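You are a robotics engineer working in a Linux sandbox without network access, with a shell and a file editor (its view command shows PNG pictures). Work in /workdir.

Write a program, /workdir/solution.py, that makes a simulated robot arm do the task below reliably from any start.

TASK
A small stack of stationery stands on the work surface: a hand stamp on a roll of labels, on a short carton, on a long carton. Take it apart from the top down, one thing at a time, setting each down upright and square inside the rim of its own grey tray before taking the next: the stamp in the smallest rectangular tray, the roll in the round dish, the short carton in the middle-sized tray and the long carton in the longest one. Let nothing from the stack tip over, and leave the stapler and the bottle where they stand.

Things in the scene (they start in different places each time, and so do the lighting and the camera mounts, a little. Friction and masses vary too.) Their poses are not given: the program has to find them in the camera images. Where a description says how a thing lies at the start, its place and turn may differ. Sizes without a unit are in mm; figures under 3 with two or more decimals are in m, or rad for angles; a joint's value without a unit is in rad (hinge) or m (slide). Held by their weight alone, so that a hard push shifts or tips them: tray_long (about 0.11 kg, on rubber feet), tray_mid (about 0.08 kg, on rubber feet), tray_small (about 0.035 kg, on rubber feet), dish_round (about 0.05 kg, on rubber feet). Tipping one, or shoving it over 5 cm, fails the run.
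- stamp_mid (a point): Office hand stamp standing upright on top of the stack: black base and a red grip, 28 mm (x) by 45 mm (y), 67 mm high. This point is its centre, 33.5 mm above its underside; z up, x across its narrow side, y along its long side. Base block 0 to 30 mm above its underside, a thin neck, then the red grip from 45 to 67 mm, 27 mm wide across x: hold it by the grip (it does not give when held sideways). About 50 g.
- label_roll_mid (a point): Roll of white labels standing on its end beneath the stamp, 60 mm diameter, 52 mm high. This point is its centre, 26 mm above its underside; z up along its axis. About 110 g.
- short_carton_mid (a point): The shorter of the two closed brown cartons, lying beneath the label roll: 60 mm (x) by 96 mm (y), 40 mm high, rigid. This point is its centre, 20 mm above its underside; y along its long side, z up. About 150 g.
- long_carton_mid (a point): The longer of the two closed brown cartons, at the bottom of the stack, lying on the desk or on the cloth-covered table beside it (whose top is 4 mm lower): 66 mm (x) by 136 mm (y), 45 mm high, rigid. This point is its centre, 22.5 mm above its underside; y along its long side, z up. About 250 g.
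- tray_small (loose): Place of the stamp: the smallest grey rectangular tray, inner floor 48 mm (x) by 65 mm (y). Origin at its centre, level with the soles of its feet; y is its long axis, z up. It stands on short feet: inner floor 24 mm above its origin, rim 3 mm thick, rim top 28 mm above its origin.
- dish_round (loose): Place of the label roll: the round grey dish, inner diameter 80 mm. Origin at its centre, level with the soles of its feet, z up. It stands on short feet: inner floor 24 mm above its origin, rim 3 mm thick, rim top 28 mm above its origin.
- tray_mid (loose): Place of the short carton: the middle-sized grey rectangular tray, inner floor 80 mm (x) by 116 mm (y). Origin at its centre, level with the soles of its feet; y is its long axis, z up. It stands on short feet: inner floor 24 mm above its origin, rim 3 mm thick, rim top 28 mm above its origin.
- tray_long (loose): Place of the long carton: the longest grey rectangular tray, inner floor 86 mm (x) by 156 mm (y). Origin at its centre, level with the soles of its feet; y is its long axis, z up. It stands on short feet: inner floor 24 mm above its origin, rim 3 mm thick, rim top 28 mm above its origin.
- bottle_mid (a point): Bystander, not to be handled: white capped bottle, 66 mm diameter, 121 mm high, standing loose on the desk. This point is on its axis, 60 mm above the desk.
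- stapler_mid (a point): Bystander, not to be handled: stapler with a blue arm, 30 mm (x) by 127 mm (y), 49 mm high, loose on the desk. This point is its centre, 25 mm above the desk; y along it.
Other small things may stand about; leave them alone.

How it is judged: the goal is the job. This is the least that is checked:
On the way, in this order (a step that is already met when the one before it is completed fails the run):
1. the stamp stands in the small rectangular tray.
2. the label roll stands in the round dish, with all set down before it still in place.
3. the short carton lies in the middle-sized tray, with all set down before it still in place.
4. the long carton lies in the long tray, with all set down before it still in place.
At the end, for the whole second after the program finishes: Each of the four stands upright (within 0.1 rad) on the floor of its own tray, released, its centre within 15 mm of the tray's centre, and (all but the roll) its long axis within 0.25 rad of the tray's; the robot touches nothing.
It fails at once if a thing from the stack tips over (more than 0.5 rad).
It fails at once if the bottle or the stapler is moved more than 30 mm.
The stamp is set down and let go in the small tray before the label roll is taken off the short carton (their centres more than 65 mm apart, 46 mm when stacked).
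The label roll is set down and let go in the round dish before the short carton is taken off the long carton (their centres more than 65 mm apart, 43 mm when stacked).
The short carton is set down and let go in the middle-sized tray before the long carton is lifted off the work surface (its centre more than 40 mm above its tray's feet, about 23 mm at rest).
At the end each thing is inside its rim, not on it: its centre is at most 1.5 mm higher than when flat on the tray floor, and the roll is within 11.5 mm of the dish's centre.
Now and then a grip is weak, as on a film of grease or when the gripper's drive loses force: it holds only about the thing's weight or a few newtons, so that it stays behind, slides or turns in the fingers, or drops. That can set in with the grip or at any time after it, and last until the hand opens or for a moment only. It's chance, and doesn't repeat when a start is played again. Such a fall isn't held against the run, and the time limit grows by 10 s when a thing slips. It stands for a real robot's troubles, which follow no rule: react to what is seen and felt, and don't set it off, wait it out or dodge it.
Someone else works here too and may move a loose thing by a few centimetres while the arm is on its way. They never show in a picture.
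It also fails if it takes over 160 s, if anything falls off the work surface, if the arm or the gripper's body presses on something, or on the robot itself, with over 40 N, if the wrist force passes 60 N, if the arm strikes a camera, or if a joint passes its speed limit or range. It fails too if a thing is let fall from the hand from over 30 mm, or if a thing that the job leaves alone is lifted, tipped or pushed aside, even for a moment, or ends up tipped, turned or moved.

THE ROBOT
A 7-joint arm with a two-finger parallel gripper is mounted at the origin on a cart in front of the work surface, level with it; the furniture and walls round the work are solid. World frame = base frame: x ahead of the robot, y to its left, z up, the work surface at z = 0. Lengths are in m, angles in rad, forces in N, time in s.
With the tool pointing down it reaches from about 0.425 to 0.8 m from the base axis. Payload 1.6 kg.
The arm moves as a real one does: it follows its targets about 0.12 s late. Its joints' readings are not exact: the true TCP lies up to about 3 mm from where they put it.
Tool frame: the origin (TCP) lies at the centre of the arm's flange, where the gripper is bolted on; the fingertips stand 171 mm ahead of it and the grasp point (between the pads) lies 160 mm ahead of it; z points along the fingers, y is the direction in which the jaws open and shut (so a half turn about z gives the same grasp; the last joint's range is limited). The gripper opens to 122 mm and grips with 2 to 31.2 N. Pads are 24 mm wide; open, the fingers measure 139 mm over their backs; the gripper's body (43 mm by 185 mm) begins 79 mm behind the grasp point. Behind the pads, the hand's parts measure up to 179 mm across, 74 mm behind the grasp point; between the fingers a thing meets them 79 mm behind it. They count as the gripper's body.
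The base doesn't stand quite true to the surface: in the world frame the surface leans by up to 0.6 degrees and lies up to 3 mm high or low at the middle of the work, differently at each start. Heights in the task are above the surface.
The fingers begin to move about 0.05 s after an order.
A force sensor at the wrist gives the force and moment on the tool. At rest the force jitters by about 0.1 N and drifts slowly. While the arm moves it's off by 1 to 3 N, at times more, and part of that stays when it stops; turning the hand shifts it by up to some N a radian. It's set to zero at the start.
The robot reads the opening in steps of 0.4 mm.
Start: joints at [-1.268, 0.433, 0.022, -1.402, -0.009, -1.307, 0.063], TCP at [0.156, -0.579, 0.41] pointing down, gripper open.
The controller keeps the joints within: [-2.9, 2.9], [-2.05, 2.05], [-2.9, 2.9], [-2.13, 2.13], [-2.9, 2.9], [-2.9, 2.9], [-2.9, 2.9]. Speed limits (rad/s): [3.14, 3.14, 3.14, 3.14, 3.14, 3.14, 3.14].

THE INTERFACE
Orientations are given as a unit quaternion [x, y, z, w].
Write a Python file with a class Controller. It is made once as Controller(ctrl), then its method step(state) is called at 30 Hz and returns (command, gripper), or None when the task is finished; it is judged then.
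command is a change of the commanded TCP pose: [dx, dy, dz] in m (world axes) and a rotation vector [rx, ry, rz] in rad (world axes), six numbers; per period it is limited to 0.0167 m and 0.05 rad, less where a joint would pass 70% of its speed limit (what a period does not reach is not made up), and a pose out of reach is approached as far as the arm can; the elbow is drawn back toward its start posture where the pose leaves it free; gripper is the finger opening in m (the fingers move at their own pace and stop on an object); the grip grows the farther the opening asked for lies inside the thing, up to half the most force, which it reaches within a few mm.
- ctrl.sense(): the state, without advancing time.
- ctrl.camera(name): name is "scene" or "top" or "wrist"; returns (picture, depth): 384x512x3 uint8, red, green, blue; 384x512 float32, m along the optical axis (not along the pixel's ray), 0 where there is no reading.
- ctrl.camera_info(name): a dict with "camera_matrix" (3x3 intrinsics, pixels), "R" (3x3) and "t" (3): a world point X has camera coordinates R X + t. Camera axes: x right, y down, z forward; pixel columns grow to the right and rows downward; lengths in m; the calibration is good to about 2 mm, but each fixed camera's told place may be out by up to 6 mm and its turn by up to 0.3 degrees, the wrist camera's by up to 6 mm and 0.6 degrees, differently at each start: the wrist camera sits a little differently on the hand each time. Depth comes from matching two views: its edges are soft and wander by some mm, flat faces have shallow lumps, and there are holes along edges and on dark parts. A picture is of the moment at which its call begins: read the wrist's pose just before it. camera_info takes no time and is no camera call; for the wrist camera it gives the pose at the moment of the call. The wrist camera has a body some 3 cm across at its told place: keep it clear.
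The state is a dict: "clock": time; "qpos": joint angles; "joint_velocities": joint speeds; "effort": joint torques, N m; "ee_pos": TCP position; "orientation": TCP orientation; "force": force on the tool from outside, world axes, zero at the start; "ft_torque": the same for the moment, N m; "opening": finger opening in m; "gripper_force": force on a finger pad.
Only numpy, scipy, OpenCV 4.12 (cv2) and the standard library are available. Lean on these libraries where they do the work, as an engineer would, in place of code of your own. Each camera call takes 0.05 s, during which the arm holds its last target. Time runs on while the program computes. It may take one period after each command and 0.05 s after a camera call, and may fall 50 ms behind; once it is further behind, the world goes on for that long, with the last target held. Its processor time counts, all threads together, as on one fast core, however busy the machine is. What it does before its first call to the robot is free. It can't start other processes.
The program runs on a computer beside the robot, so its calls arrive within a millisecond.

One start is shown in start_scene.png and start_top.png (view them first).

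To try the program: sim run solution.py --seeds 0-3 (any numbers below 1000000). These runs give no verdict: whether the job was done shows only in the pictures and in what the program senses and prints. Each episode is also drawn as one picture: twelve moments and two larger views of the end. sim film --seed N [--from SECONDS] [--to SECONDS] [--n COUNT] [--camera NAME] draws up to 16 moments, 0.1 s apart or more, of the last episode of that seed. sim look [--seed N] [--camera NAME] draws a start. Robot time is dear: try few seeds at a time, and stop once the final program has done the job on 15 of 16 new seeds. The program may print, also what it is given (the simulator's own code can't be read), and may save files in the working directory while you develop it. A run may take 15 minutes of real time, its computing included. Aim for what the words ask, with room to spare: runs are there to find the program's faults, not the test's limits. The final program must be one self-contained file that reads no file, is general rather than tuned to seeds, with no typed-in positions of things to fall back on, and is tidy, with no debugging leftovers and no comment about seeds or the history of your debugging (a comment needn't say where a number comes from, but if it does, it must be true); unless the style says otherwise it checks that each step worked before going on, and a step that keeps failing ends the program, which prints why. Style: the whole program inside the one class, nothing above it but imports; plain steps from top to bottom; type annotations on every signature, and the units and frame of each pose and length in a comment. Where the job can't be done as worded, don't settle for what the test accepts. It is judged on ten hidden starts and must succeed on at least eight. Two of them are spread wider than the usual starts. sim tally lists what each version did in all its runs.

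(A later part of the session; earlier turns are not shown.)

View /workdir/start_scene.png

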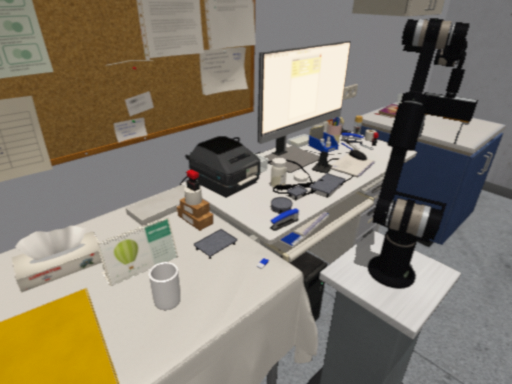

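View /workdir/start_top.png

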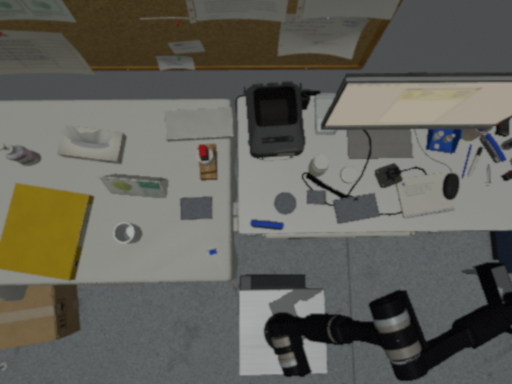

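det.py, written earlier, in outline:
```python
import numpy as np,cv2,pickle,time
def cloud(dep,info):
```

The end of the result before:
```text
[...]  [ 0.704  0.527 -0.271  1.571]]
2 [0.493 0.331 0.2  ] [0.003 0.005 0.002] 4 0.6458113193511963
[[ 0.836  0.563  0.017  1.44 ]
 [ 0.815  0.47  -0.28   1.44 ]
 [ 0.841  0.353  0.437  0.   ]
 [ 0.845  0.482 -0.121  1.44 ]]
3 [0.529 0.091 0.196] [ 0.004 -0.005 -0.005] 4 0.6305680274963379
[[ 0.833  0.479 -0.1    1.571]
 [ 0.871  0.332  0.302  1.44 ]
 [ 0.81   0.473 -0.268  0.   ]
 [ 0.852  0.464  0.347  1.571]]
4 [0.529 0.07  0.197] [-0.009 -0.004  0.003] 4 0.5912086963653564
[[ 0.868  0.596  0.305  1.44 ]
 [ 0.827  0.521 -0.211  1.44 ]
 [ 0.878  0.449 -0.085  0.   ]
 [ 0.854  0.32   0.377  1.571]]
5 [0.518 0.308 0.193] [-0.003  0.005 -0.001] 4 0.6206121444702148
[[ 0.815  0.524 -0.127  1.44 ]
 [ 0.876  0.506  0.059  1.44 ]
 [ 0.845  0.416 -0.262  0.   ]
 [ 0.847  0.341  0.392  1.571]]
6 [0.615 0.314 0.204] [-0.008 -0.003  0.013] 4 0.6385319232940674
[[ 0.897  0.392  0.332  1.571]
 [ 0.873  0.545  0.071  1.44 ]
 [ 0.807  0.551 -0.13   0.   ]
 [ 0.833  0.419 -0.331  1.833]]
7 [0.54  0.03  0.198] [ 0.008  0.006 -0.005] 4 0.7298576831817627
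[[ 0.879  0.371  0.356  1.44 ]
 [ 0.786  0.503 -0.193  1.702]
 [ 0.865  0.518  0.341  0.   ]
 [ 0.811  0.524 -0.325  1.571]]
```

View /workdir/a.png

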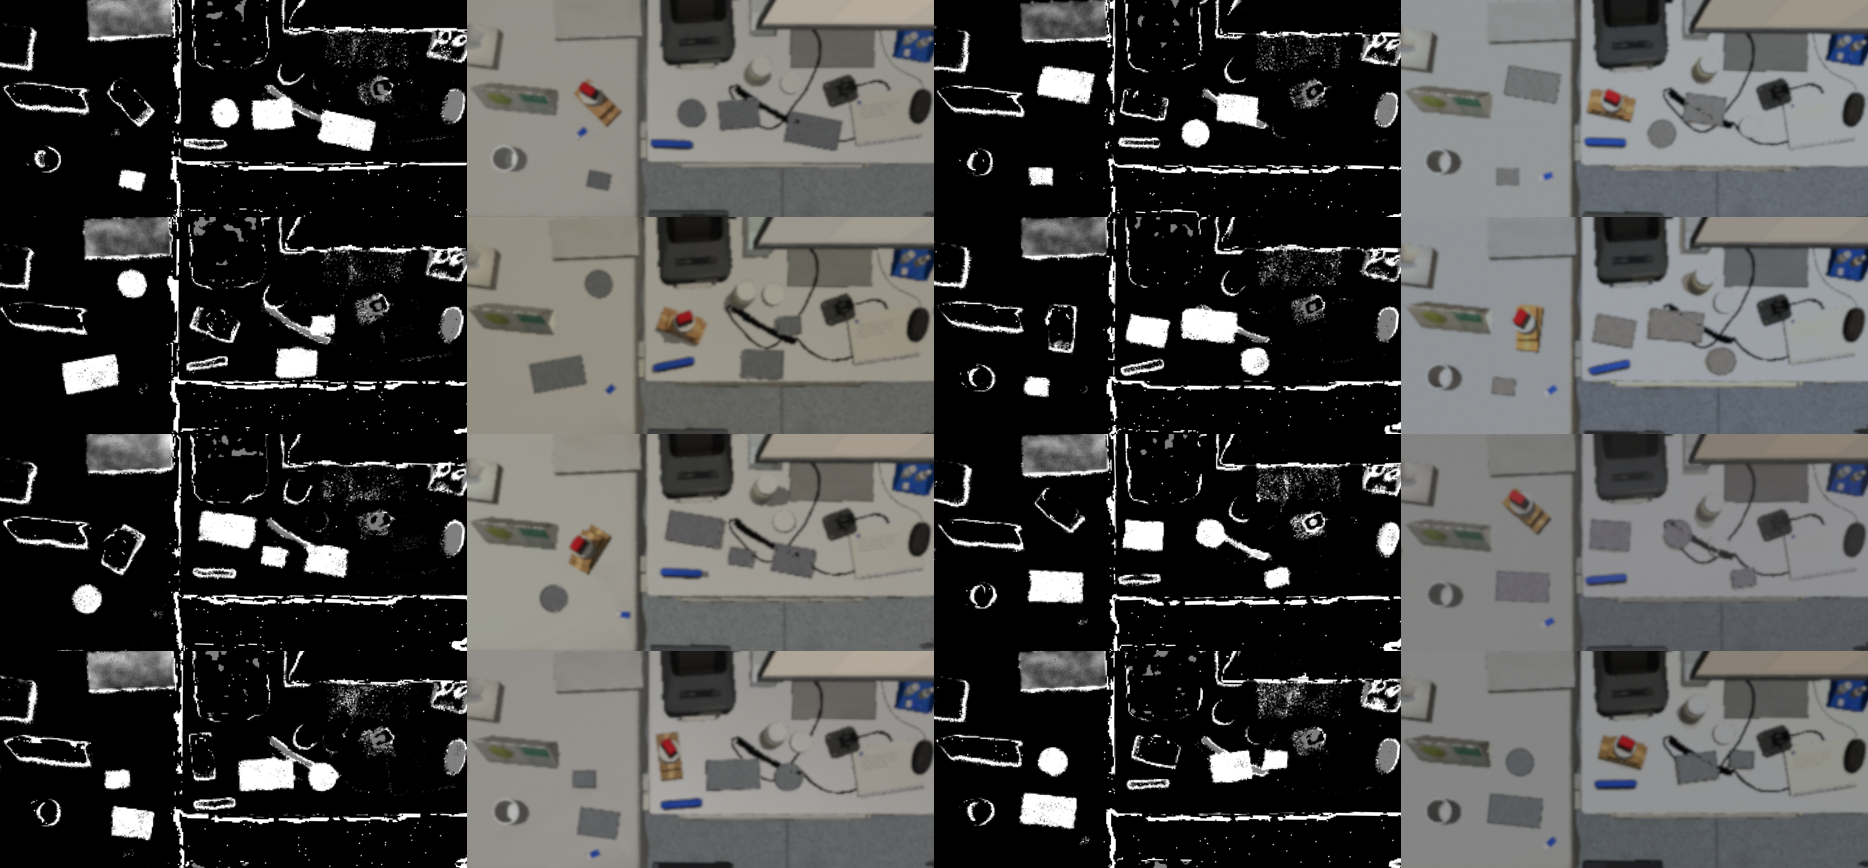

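```bash
cd /workdir; sim run explore.py --seeds 4,6 ; ls d pics
```

```text
seed 4: ran (27.07 s, 0.4 s of it while the program computed)
  peaks (forces smoothed over 0.04 s; joint_speed as a share of its limit): {'wrist_N': 1.93, 'joint_speed': 0.5}
  printed:
    [ 0.42 -0.3   0.45] -0.7 err [-2.2 -4.3  3.5] [-0.7   0.23  0.17 -1.58 -0.05 -1.33  0.18] [0.1  0.08 0.19]
    [ 0.521 -0.211  0.45 ] -1.57 err [-0.2 -2.6  3.4] [-0.37  0.33  0.06 -1.44 -0.03 -1.38  1.26] [-0.17  0.36 -0.26]
    [ 0.521 -0.211  0.33 ] -1.57 err [ 0.3 -1.5  4. ] [-0.35  0.42  0.03 -1.63 -0.02 -1.1   1.26] [0.08 0.34 0.14]
    [ 0.521 -0.211  0.45 ] -1.57 err [ 0.5 -1.1  2.3] [-0.35  0.34  0.03 -1.43 -0.02 -1.38  1.25] [-0.2   0.49 -0.22]
    [ 0.449 -0.085  0.45 ] -1.57 err [-0.4 -1.2  4.8] [-0.14  0.13  0.03 -1.7  -0.01 -1.32  1.46] [0.06 0.5  0.17]
    [ 0.449 -0.085  0.33 ] -1.57 err [ 0.1 -1.2  3.6] [-0.1   0.23 -0.01 -1.9  -0.   -1.02  1.45] [-0.23  0.1   0.46]
    [ 0.449 -0.085  0.45 ] -1.57 err [ 0.3 -1.3  2.5] [-0.09  0.14 -0.03 -1.69 -0.   -1.32  1.45] [-0.16  0.3  -0.34]
    [0.529 0.069 0.45 ] -1.2 err [ 0.3 -1.8  3.5] [ 0.11  0.27  0.1  -1.52 -0.04 -1.36  1.42] [ 0.1   0.05 -0.09]
    [0.529 0.069 0.45 ] 0 err [ 0.3 -1.6  3.2] [ 0.07  0.26  0.15 -1.54 -0.05 -1.35  0.23] [ 1.04 -0.32  0.06]
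    [0.529 0.069 0.45 ] 1.2 err [-1.7 -1.7  3.9] [ 0.05  0.25  0.17 -1.54 -0.04 -1.34 -0.97] [1.6  0.09 0.2 ]
    [0.529 0.069 0.45 ] 1.94 err [-0.4 -1.7  3.7] [ 0.05  0.26  0.17 -1.54 -0.04 -1.34 -1.71] [1.2  1.02 0.39]
    [0.596 0.305 0.45 ] 1.57 err [ 0.1 -2.1  3.6] [ 0.43  0.54  0.16 -1.11 -0.08 -1.49 -1.  ] [1.51 0.61 0.06]
    [0.596 0.305 0.33 ] 1.57 err [ 0.4 -1.2  4.2] [ 0.46  0.6   0.11 -1.31 -0.06 -1.22 -1.01] [1.4  0.87 0.27]
    [0.596 0.305 0.45 ] 1.57 err [ 0.2 -0.7  2.1] [ 0.46  0.55  0.11 -1.11 -0.06 -1.48 -1.02] [1.25 0.91 0.11]
    [0.32  0.377 0.45 ] 1.57 err [-0.4 -2.2  4.9] [ 0.87  0.19  0.08 -1.63 -0.02 -1.32 -0.62] [1.47 0.7  0.26]
    [0.32  0.377 0.33 ] 1.57 err [ 0.2 -1.4  3.6] [ 0.91  0.29  0.02 -1.82 -0.01 -1.03 -0.63] [ 1.34  1.07 -0.08]
    [0.32  0.377 0.45 ] 1.57 err [ 0.3 -1.3  2.5] [ 0.93  0.2   0.01 -1.62 -0.   -1.32 -0.64] [1.23 0.74 0.07]
    d/e69.pkl
seed 6: ran (30.11 s, 0.44 s of it while the program computed)
  peaks (forces smoothed over 0.04 s; joint_speed as a share of its limit): {'wrist_N': 2.84, 'joint_speed': 0.58}
  printed:
    [ 0.42 -0.3   0.45] -0.7 err [-1.3 -0.8 10. ] [-0.69  0.22  0.17 -1.57 -0.05 -1.34  0.18] [-0.94 -0.39  1.48]
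    [ 0.551 -0.13   0.45 ] -1.57 err [-0.7  0.3  9.8] [-0.24  0.33  0.1  -1.42 -0.05 -1.39  1.43] [-0.13 -0.52  1.56]
    [ 0.551 -0.13   0.33 ] -1.57 err [ 0.1  0.4 10.4] [-0.21  0.41  0.05 -1.61 -0.04 -1.12  1.43] [-0.22 -0.22  2.01]
    [ 0.551 -0.13   0.45 ] -1.57 err [0.2 0.3 8.7] [-0.2   0.34  0.05 -1.42 -0.03 -1.39  1.42] [ 0.11 -0.61  1.52]
    [ 0.419 -0.328  0.45 ] -1.57 err [ 1.5  3.  10.8] [-0.54  0.28 -0.07 -1.49  0.01 -1.36  0.95] [-0.15 -0.09  1.59]
    [ 0.419 -0.328  0.33 ] -1.57 err [0.1 0.3 9.7] [-0.55  0.37 -0.07 -1.69  0.01 -1.08  0.96] [-0.07 -0.3   1.57]
    [ 0.419 -0.328  0.45 ] -1.57 err [-0.2  0.5  8.9] [-0.56  0.28 -0.04 -1.5  -0.   -1.36  0.96] [-0.11 -0.39  1.88]
    [0.615 0.314 0.45 ] -1.2 err [0.1 0.2 9.8] [ 0.41  0.59  0.23 -1.02 -0.14 -1.55  1.8 ] [-0.43 -0.15  1.7 ]
    [0.615 0.314 0.45 ] 0 err [-0.2  0.5  9.1] [ 0.37  0.58  0.3  -1.04 -0.18 -1.53  0.62] [-1.35 -0.44  1.62]
    [0.615 0.314 0.45 ] 1.2 err [-1.2 -0.2 11. ] [ 0.34  0.57  0.34 -1.05 -0.18 -1.53 -0.57] [-1.77 -1.68  1.76]
    [0.615 0.314 0.45 ] 1.94 err [-0.6 -0.1  9.4] [ 0.34  0.58  0.34 -1.05 -0.17 -1.54 -1.31] [-0.93 -2.11  1.49]
    [0.392 0.335 0.45 ] 1.57 err [0.2 0.4 9.3] [ 0.66  0.22  0.14 -1.57 -0.02 -1.34 -0.77] [-1.28 -1.91  1.59]
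    [0.392 0.335 0.33 ] 1.57 err [-0.4  0.2 10.1] [ 0.72  0.32  0.07 -1.76 -0.01 -1.05 -0.78] [-1.17 -1.84  1.53]
    [0.392 0.335 0.45 ] 1.57 err [-0.   0.5  8.9] [ 0.73  0.24  0.05 -1.55 -0.   -1.34 -0.79] [-1.62 -2.01  1.4 ]
    [0.548 0.071 0.45 ] 1.57 err [-0.4  4.  10.1] [ 0.25  0.33 -0.08 -1.43  0.04 -1.37 -1.41] [-1.4  -1.92  1.4 ]
    [0.548 0.071 0.33 ] 1.57 err [0.2 0.6 9.6] [ 0.23  0.41 -0.06 -1.63  0.05 -1.1  -1.42] [-1.09 -1.81  1.69]
    [0.548 0.071 0.45 ] 1.57 err [-0.1  0.5  8.8] [ 0.21  0.32 -0.04 -1.44  0.03 -1.37 -1.4 ] [-1.16 -1.97  1.55]
    d/e314.pkl
seed 4 drawn, picture: /workdir/pics/film_10_4.png
seed 6 drawn, picture: /workdir/pics/film_10_6.png
2 run
d:
e314.pkl
e69.pkl
s0.pkl
s1.pkl
s2.pkl
s3.pkl
s4.pkl
s5.pkl
s6.pkl
s7.pkl

pics:
film_10_4.png
film_10_6.png
```

```bash
cd /workdir; cat > v3.py <<'E'
from det import *
for f,o in(('e69','a'),('e314','b')):
  pics,log,out,stamp=pickle.load(open(f'd/{f}.pkl','rb'));V=[]
  for tag,(im,dep),info,st in pics[:-0 or None]:
    X=cloud(dep,info);lo,hi=(-.01,.04) if tag!='stack' else(0,.22)
    z=cv2.applyColorMap(np.clip((X[...,2]-lo)/(hi-lo)*255,0,255).astype('u1'),cv2.COLORMAP_TURBO);z[dep==0]=0
    V.append(np.hstack([im[...,::-1],z]))
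  del V[6]
  cv2.imwrite(o+'.png',np.hstack([np.vstack(V[:4]),np.vstack(V[4:8])]))
  np.set_printoptions(precision=1,suppress=True)
  for st,p,q in log[:130:3]:print(round(st['clock'],2),(st['ee_pos']-p)*1e3,st['force'])
E
python3 v3.py
```

View /workdir/a.png

View /workdir/b.png

View /workdir/pics/film_10_4.png

```text
0.0 [0. 0. 0.] [0. 0. 0.]
0.55 [-1.8 -1.8 -0.2] [-0.1 -0.1 -0.3]
0.65 [-6.6 -6.5  0.7] [-0.5 -0.5  0.2]
0.75 [-10.5 -10.4   1.4] [-1.1  0.3 -0.2]
0.85 [-14.1 -14.    1.3] [-0.5  0.7 -0.3]
0.95 [-15.7 -16.9   1.1] [ 0.3 -0.3 -1.8]
1.05 [-17.3 -19.4   0.8] [0.3 1.4 0.8]
1.15 [-18.9 -21.5   0.7] [-0.3  0.5  1.2]
1.25 [-20.3 -23.1   0.6] [ 0.5  0.  -0.6]
1.35 [-21.3 -24.2   0.6] [ 1.2 -0.1 -0.9]
1.45 [-21.7 -24.6   0.7] [ 2.3  0.  -1.2]
1.55 [-21.7 -24.4   0.9] [ 0.  -1.3 -1.2]
1.65 [-21.2 -23.3   1.1] [-1.2 -1.5  1.1]
1.75 [-20.2 -21.4   1.4] [ 1.7 -1.7 -0.8]
1.85 [-18.  -18.9   1.7] [ 1.6  1.  -0.2]
1.95 [-14.8 -14.6   1.6] [-0.3 -0.5  1.7]
2.05 [-11.5  -9.3   0.5] [0.8 0.9 1. ]
2.15 [-9.8 -6.4  0.1] [-0.4  1.3 -0. ]
2.25 [-6.7 -3.9  2.6] [ 0.2 -0.8  0.1]
2.35 [-4.  -1.5  4.8] [ 1.2 -0.3 -0.2]
2.45 [-0.3  1.5  6. ] [ 0.9 -0.   0.5]
2.55 [-0.2  0.4  5.3] [ 0.1 -0.4 -0.2]
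2.65 [-0.8 -1.4  4.5] [ 0.3 -0.3  0.5]
2.75 [-1.5 -2.9  3.9] [ 0.1 -0.2  0.3]
2.85 [-2.  -4.   3.6] [ 0.5 -0.1 -0. ]
2.95 [-3.3 -5.2  3.4] [0.3 0.2 0. ]
3.05 [-6.8 -8.4  3.4] [-0.  -0.6 -0.8]
3.15 [-10.1 -11.4   3.4] [ 0.2 -0.4  0.9]
3.25 [-13.  -14.    3.4] [ 0.8  0.3 -0.8]
3.35 [-15.2 -16.    3.4] [1.6 0.4 0.6]
3.45 [-16.3 -17.    3.4] [ 2.7 -1.2  0.2]
3.55 [-15.7 -16.5   3.3] [ 0.2 -0.6  0.6]
3.65 [-12.9 -13.1   3.2] [-0.9  1.3 -3. ]
3.75 [-9.2 -8.1  3.1] [ 0.3 -0.3  0.6]
3.85 [-5.  -3.2  3. ] [-0.6  0.4  0.9]
3.95 [-1.1 -0.5  2.9] [-0.9 -0.  -0.6]
4.05 [2.6 2.9 2.9] [-0.1  0.5 -1. ]
4.15 [2.5 2.5 3.1] [-0.4 -0.4 -0.1]
4.25 [1.4 0.5 3.3] [-0.2 -0.  -0.7]
4.35 [ 0.6 -1.   3.4] [-0.2  0.1 -0.4]
4.45 [-0.  -2.2  3.4] [-0.1 -0.  -0. ]
4.55 [-0.4 -3.2  6.6] [-0.   0.5 -0.3]
4.65 [-0.3 -3.8 21. ] [0.7 0.1 0.9]
4.75 [ 0.8 -4.1 32. ] [ 1.5 -1.2  1.5]
0.0 [0. 0. 0.] [0. 0. 0.]
0.59 [-1.8 -1.8  0.1] [ 0.1 -0.1  0.9]
0.69 [-6.  -6.7  0.9] [-0.3 -0.7  1.8]
0.79 [ -9.8 -10.3   1.3] [-1.  -1.   2.6]
0.89 [-13.5 -13.3   3.7] [ 0.1 -0.6  2.1]
0.99 [-15.3 -15.6   5.2] [-0.8  0.2  2. ]
1.09 [-17.  -17.6   6. ] [-0.5 -0.4  1. ]
1.19 [-18.6 -19.5   6.4] [ 1.1 -0.3  3.5]
1.29 [-20.1 -21.    6.4] [ 0.6 -2.1  1.2]
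1.39 [-21.1 -22.    6.4] [-0.3 -1.4  0.4]
1.49 [-21.8 -22.3   6.5] [-2.3 -1.8  1.6]
1.59 [-22.1 -21.8   6.7] [-1.5 -1.7  3.2]
1.69 [-21.6 -21.1   6.9] [-2.8 -0.   1.2]
1.79 [-20.5 -19.8   7.2] [0.3 1.4 1.4]
1.89 [-18.4 -17.3   7.6] [-1.2  0.8  2.1]
1.99 [-15.1 -13.2   7.6] [-0.9 -0.3  1.4]
2.09 [-12.2  -8.4   6.5] [-1.1  1.5  1.7]
2.19 [-10.7  -5.5   5.8] [-0.7  0.1 -1. ]
2.29 [-7.6 -2.9  7.9] [-0.6  0.5  1.8]
2.39 [-5.1 -0.8 10.2] [-1.1  0.7  0.6]
2.49 [-1.6  2.5 12.1] [-0.5 -0.7  2.3]
2.59 [-0.3  2.8 12.1] [-0.4 -0.   1.9]
2.69 [-1.   1.  11.3] [-0.9  0.   1.6]
2.79 [-1.3 -0.2 10.6] [-0.8 -0.3  1.8]
2.89 [-1.4 -0.8 10.1] [-1.  -0.3  1.4]
2.99 [-1.5 -1.2  9.9] [-0.9 -0.3  1.7]
3.09 [-5.3 -6.3  9.8] [-0.5  0.3  1.7]
3.19 [-13.4 -16.5   9.8] [-2.2  0.3  2.7]
3.29 [-17.  -22.    9.7] [-1.5 -0.4  0.9]
3.39 [-20.1 -26.5   9.8] [-0.9 -0.5  2. ]
3.49 [-21.9 -29.3   9.8] [-0.5 -0.4  0.8]
3.59 [-22.  -30.    9.8] [-1.5 -1.1  2.4]
3.69 [-20.  -27.6   9.7] [-2.3 -0.4  1.4]
3.79 [-15.8 -20.8   9.5] [0.  0.8 1.6]
3.89 [-10.6 -11.5   9.5] [0.5 1.3 1.4]
3.99 [-5.6 -6.4  9.3] [0.1 0.2 2.1]
4.09 [-0.4  1.   9.3] [ 0.2 -0.6  1.3]
4.19 [1.1 3.  9.4] [0.5 0.4 1.7]
4.29 [0.5 1.4 9.7] [-0.  -0.2  1.9]
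4.39 [-0.1  0.6  9.8] [-0.   0.   1.5]
4.49 [-0.5  0.4  9.8] [ 0.1 -0.5  1.4]
4.59 [-0.7  0.3 10.7] [-0.1 -0.5  1.6]
4.69 [ 0.2  0.1 21.9] [-0.7 -0.4  2.9]
4.79 [ 2.  -0.2 35.8] [ 1.4 -0.9  3.1]
```

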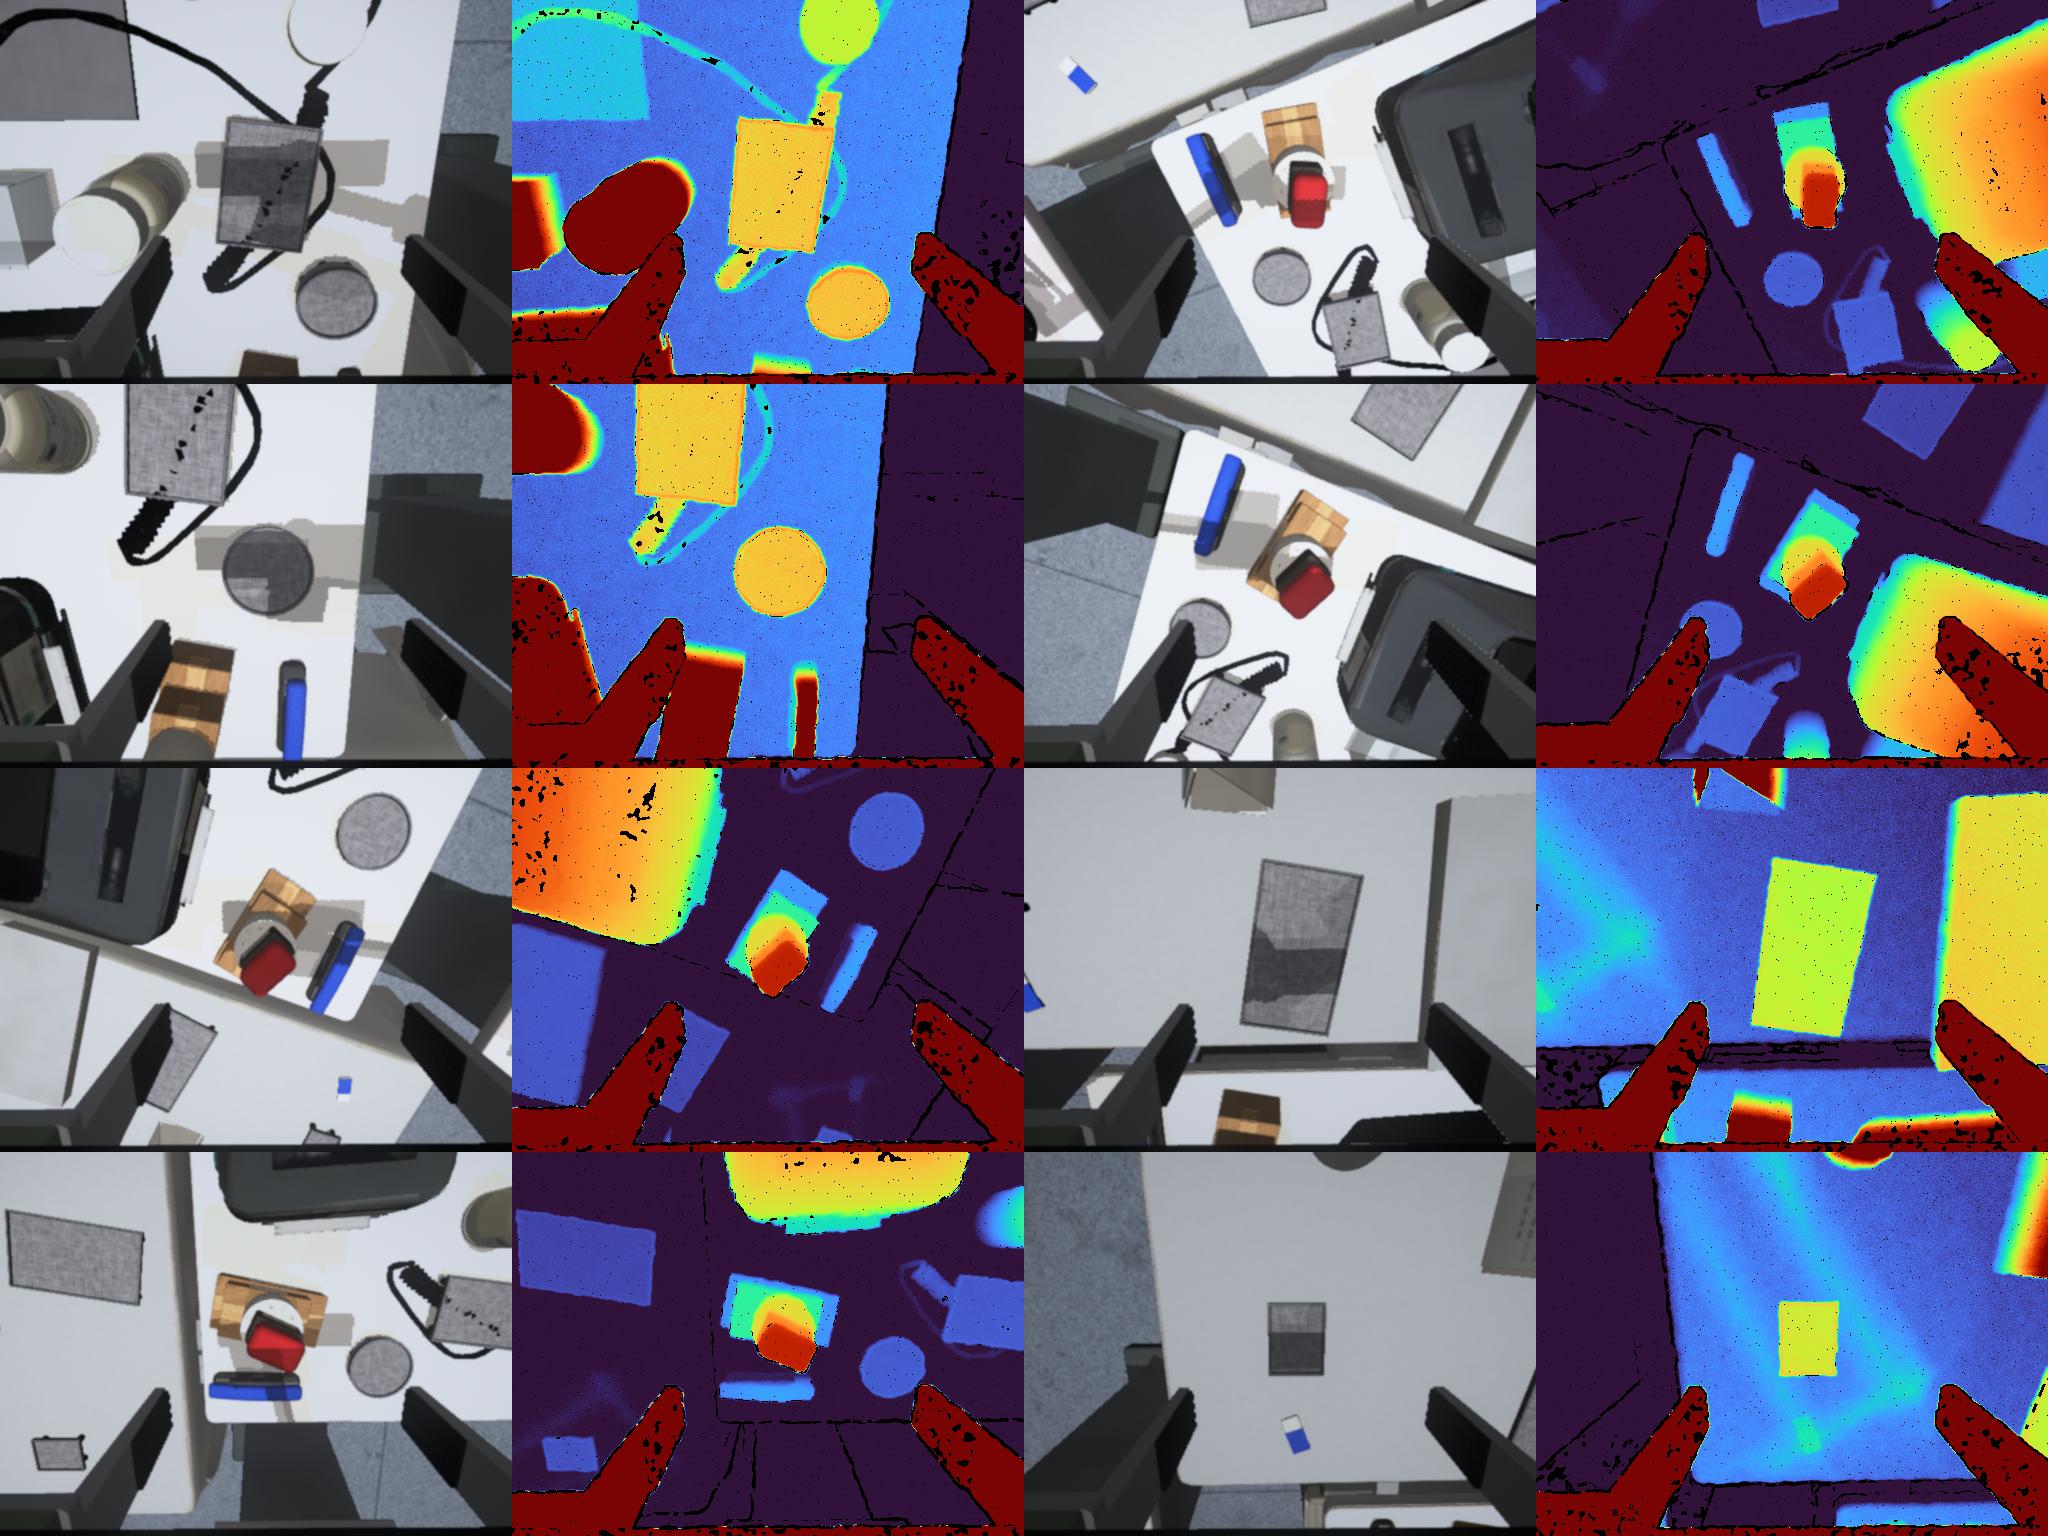

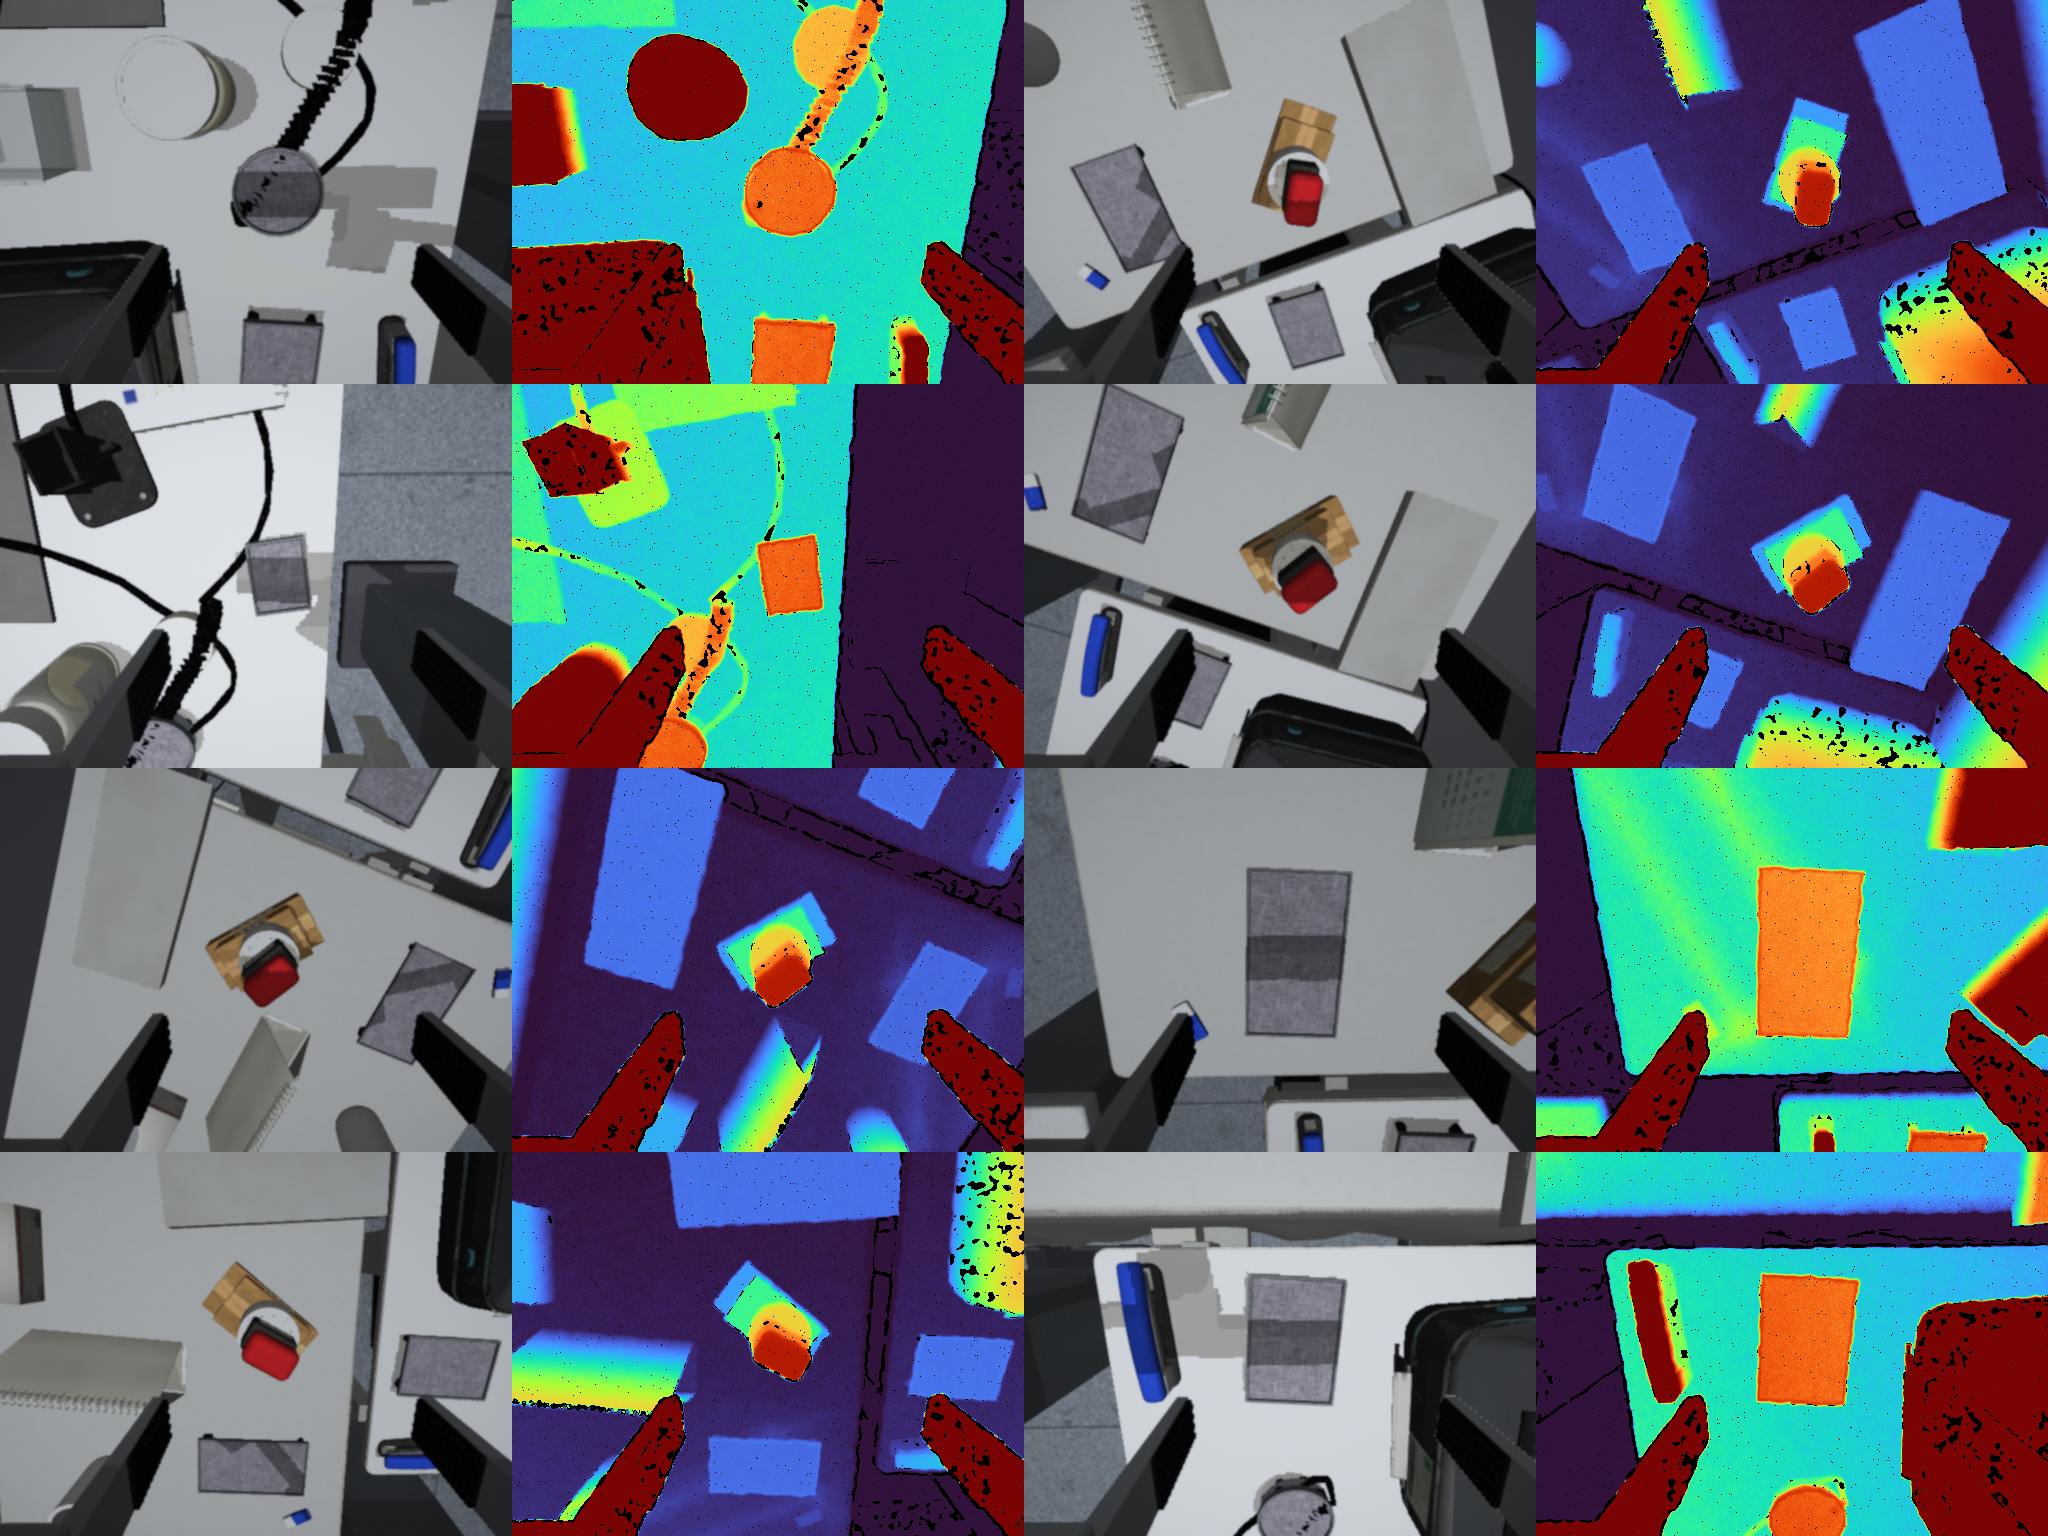

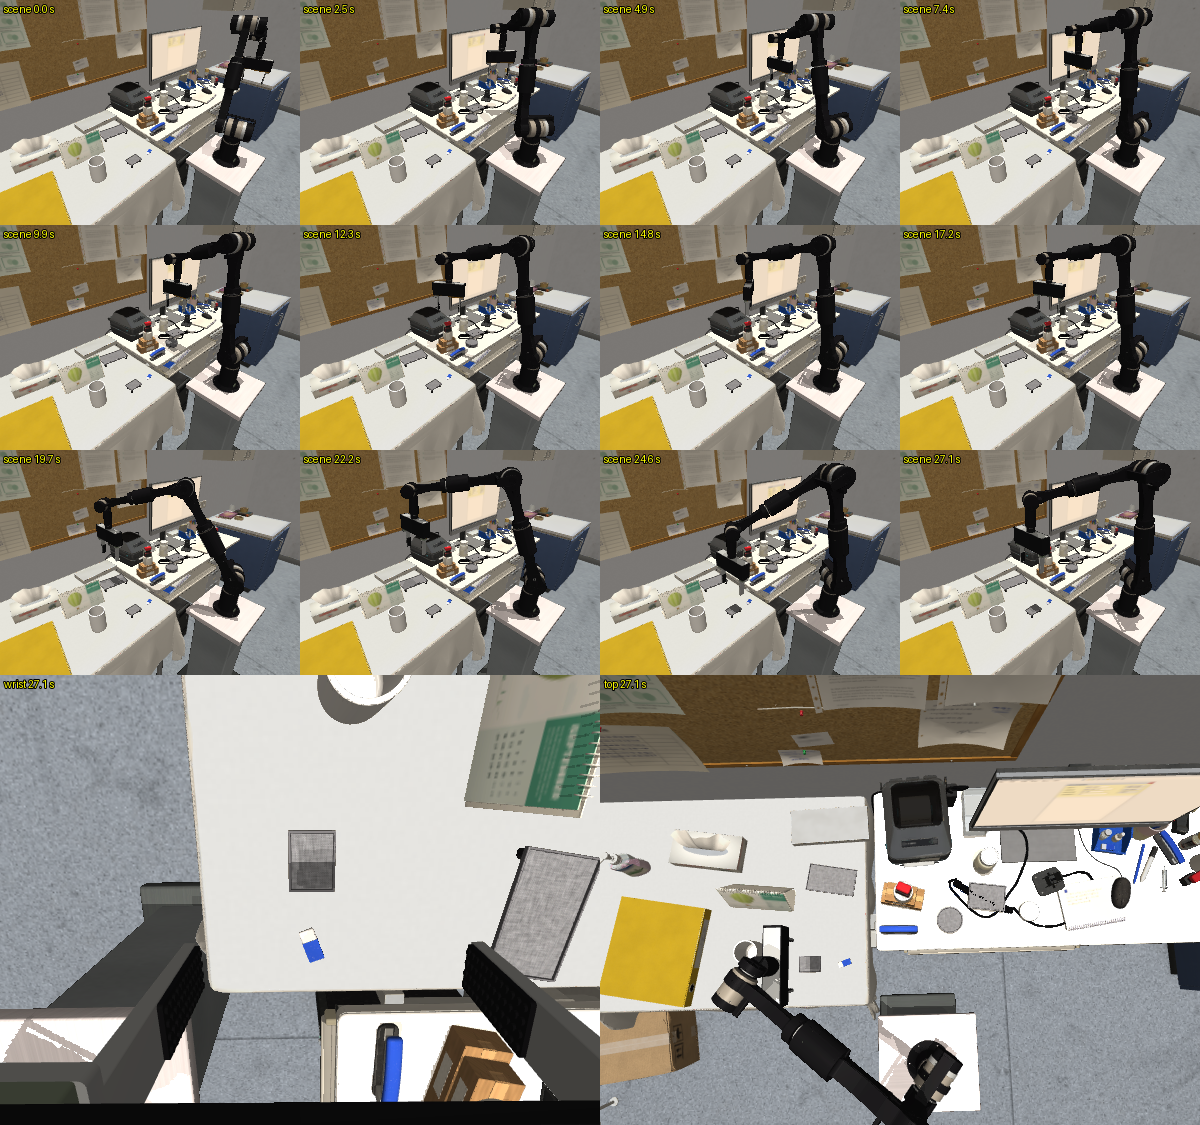

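```bash
cd /workdir; cat > v4.py <<'E'
from det import *
from scipy.spatial.transform import Rotation as Ro
np.set_printoptions(precision=1,suppress=True,linewidth=200)
def tool(dep,info,st):
    X=cloud(dep,info)[(dep>0)&(dep<.2)];return (X-st['ee_pos'])@Ro.from_quat(st['orientation']).as_matrix()*1e3
V=[]
for s in range(8):
    d=pickle.load(open(f'd/s{s}.pkl','rb'));(im,dep),info=d['wrist'];P=tool(dep,info,d['state'])
    r=[]
    for sg in(-1,1):
        Q=P[(P[:,1]*sg>40)&(P[:,2]>125)]
        tip=np.percentile(Q[:,2],99.5);B=Q[(Q[:,2]>tip-35)&(Q[:,2]<tip-8)]
        r+=[tip,np.percentile(B[:,0],90),np.median(B[B[:,0]<np.percentile(B[:,0],90)-6,1])]
    print(s,np.array(r))
    if s<3:
        I=np.full((700,1500,3),255,'u1')
        for p in P:
            I[int(p[2]*3.5)%700,int(p[1]*3.5+400)]=0; I[int(p[2]*3.5)%700,int(p[0]*3.5+(1000 if p[1]<0 else 1300))%1500]=0
        I[::35,::3]=(0,0,255);I[::3,15::35]=(0,0,255);V.append(I[200:])
cv2.imwrite('a.png',np.vstack(V))
for f in('e69','e314'):
  pics,log,out,stamp=pickle.load(open(f'd/{f}.pkl','rb'));A=[];b=[]
  for tag,(im,dep),info,st in pics:
    if tag!='stack':continue
    X=cloud(dep,info);red=(im[...,0]>1.8*im[...,1:].max(2).astype('f4'))&(X[...,2]>.17)&(dep>0)
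    z=np.percentile(X[red][:,2],70);m=(abs(X[...,2]-z)<.006)&(dep>0)&(np.hypot(*(X[...,:2]-stamp[:2]).transpose(2,0,1))<.06)
    c,wh,a=cv2.minAreaRect((X[m][:,:2]*1e3).astype('f4'));print(np.array([*c,*wh,a,z*1e3]))
    R=Ro.from_quat(st['orientation']).as_matrix();A.append(np.c_[np.eye(2),R[:2,:2]]);b+=c
  x,res=np.linalg.lstsq(np.vstack(A),b,rcond=None)[:2];print(f,x,res)
E
python3 v4.py
```

View /workdir/a.png

```text
0 [181.9   9.2 -59.6 185.6   9.   62.8]
1 [186.7   9.9 -65.7 189.   10.   57.7]
2 [186.5   8.2 -60.6 187.8   7.8  62.1]
3 [177.9  13.1 -60.9 180.8  12.8  61.5]
4 [187.   13.2 -61.5 183.4  13.8  61.4]
5 [188.2  17.1 -60.  184.1  16.1  62.5]
6 [184.5  12.7 -59.4 175.6  13.   63.3]
7 [189.3  11.6 -63.8 186.   12.2  59.8]
[536.4  65.4  40.5  26.1  66.3 200.5]
[537.1  68.4  40.9  25.6  64.6 200.3]
[535.4  69.5  41.2  25.   67.2 200.4]
[533.9  68.7  41.9  25.9  64.8 200.4]
[533.3  68.9  41.6  25.1  67.  200.4]
e69 [535.1  67.2   2.1  -0.8] [0.5]
[617.6 318.3  41.   25.8  60.5 204.4]
[619.  318.8  41.1  26.2  61.8 204.5]
[618.8 320.2  41.9  26.1  62.8 204.5]
[618.1 321.1  41.8  26.4  61.9 204.4]
[618.2 321.1  40.8  26.6  58.8 204.5]
e314 [617.8 319.6   1.1   0.8] [0.1]
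```

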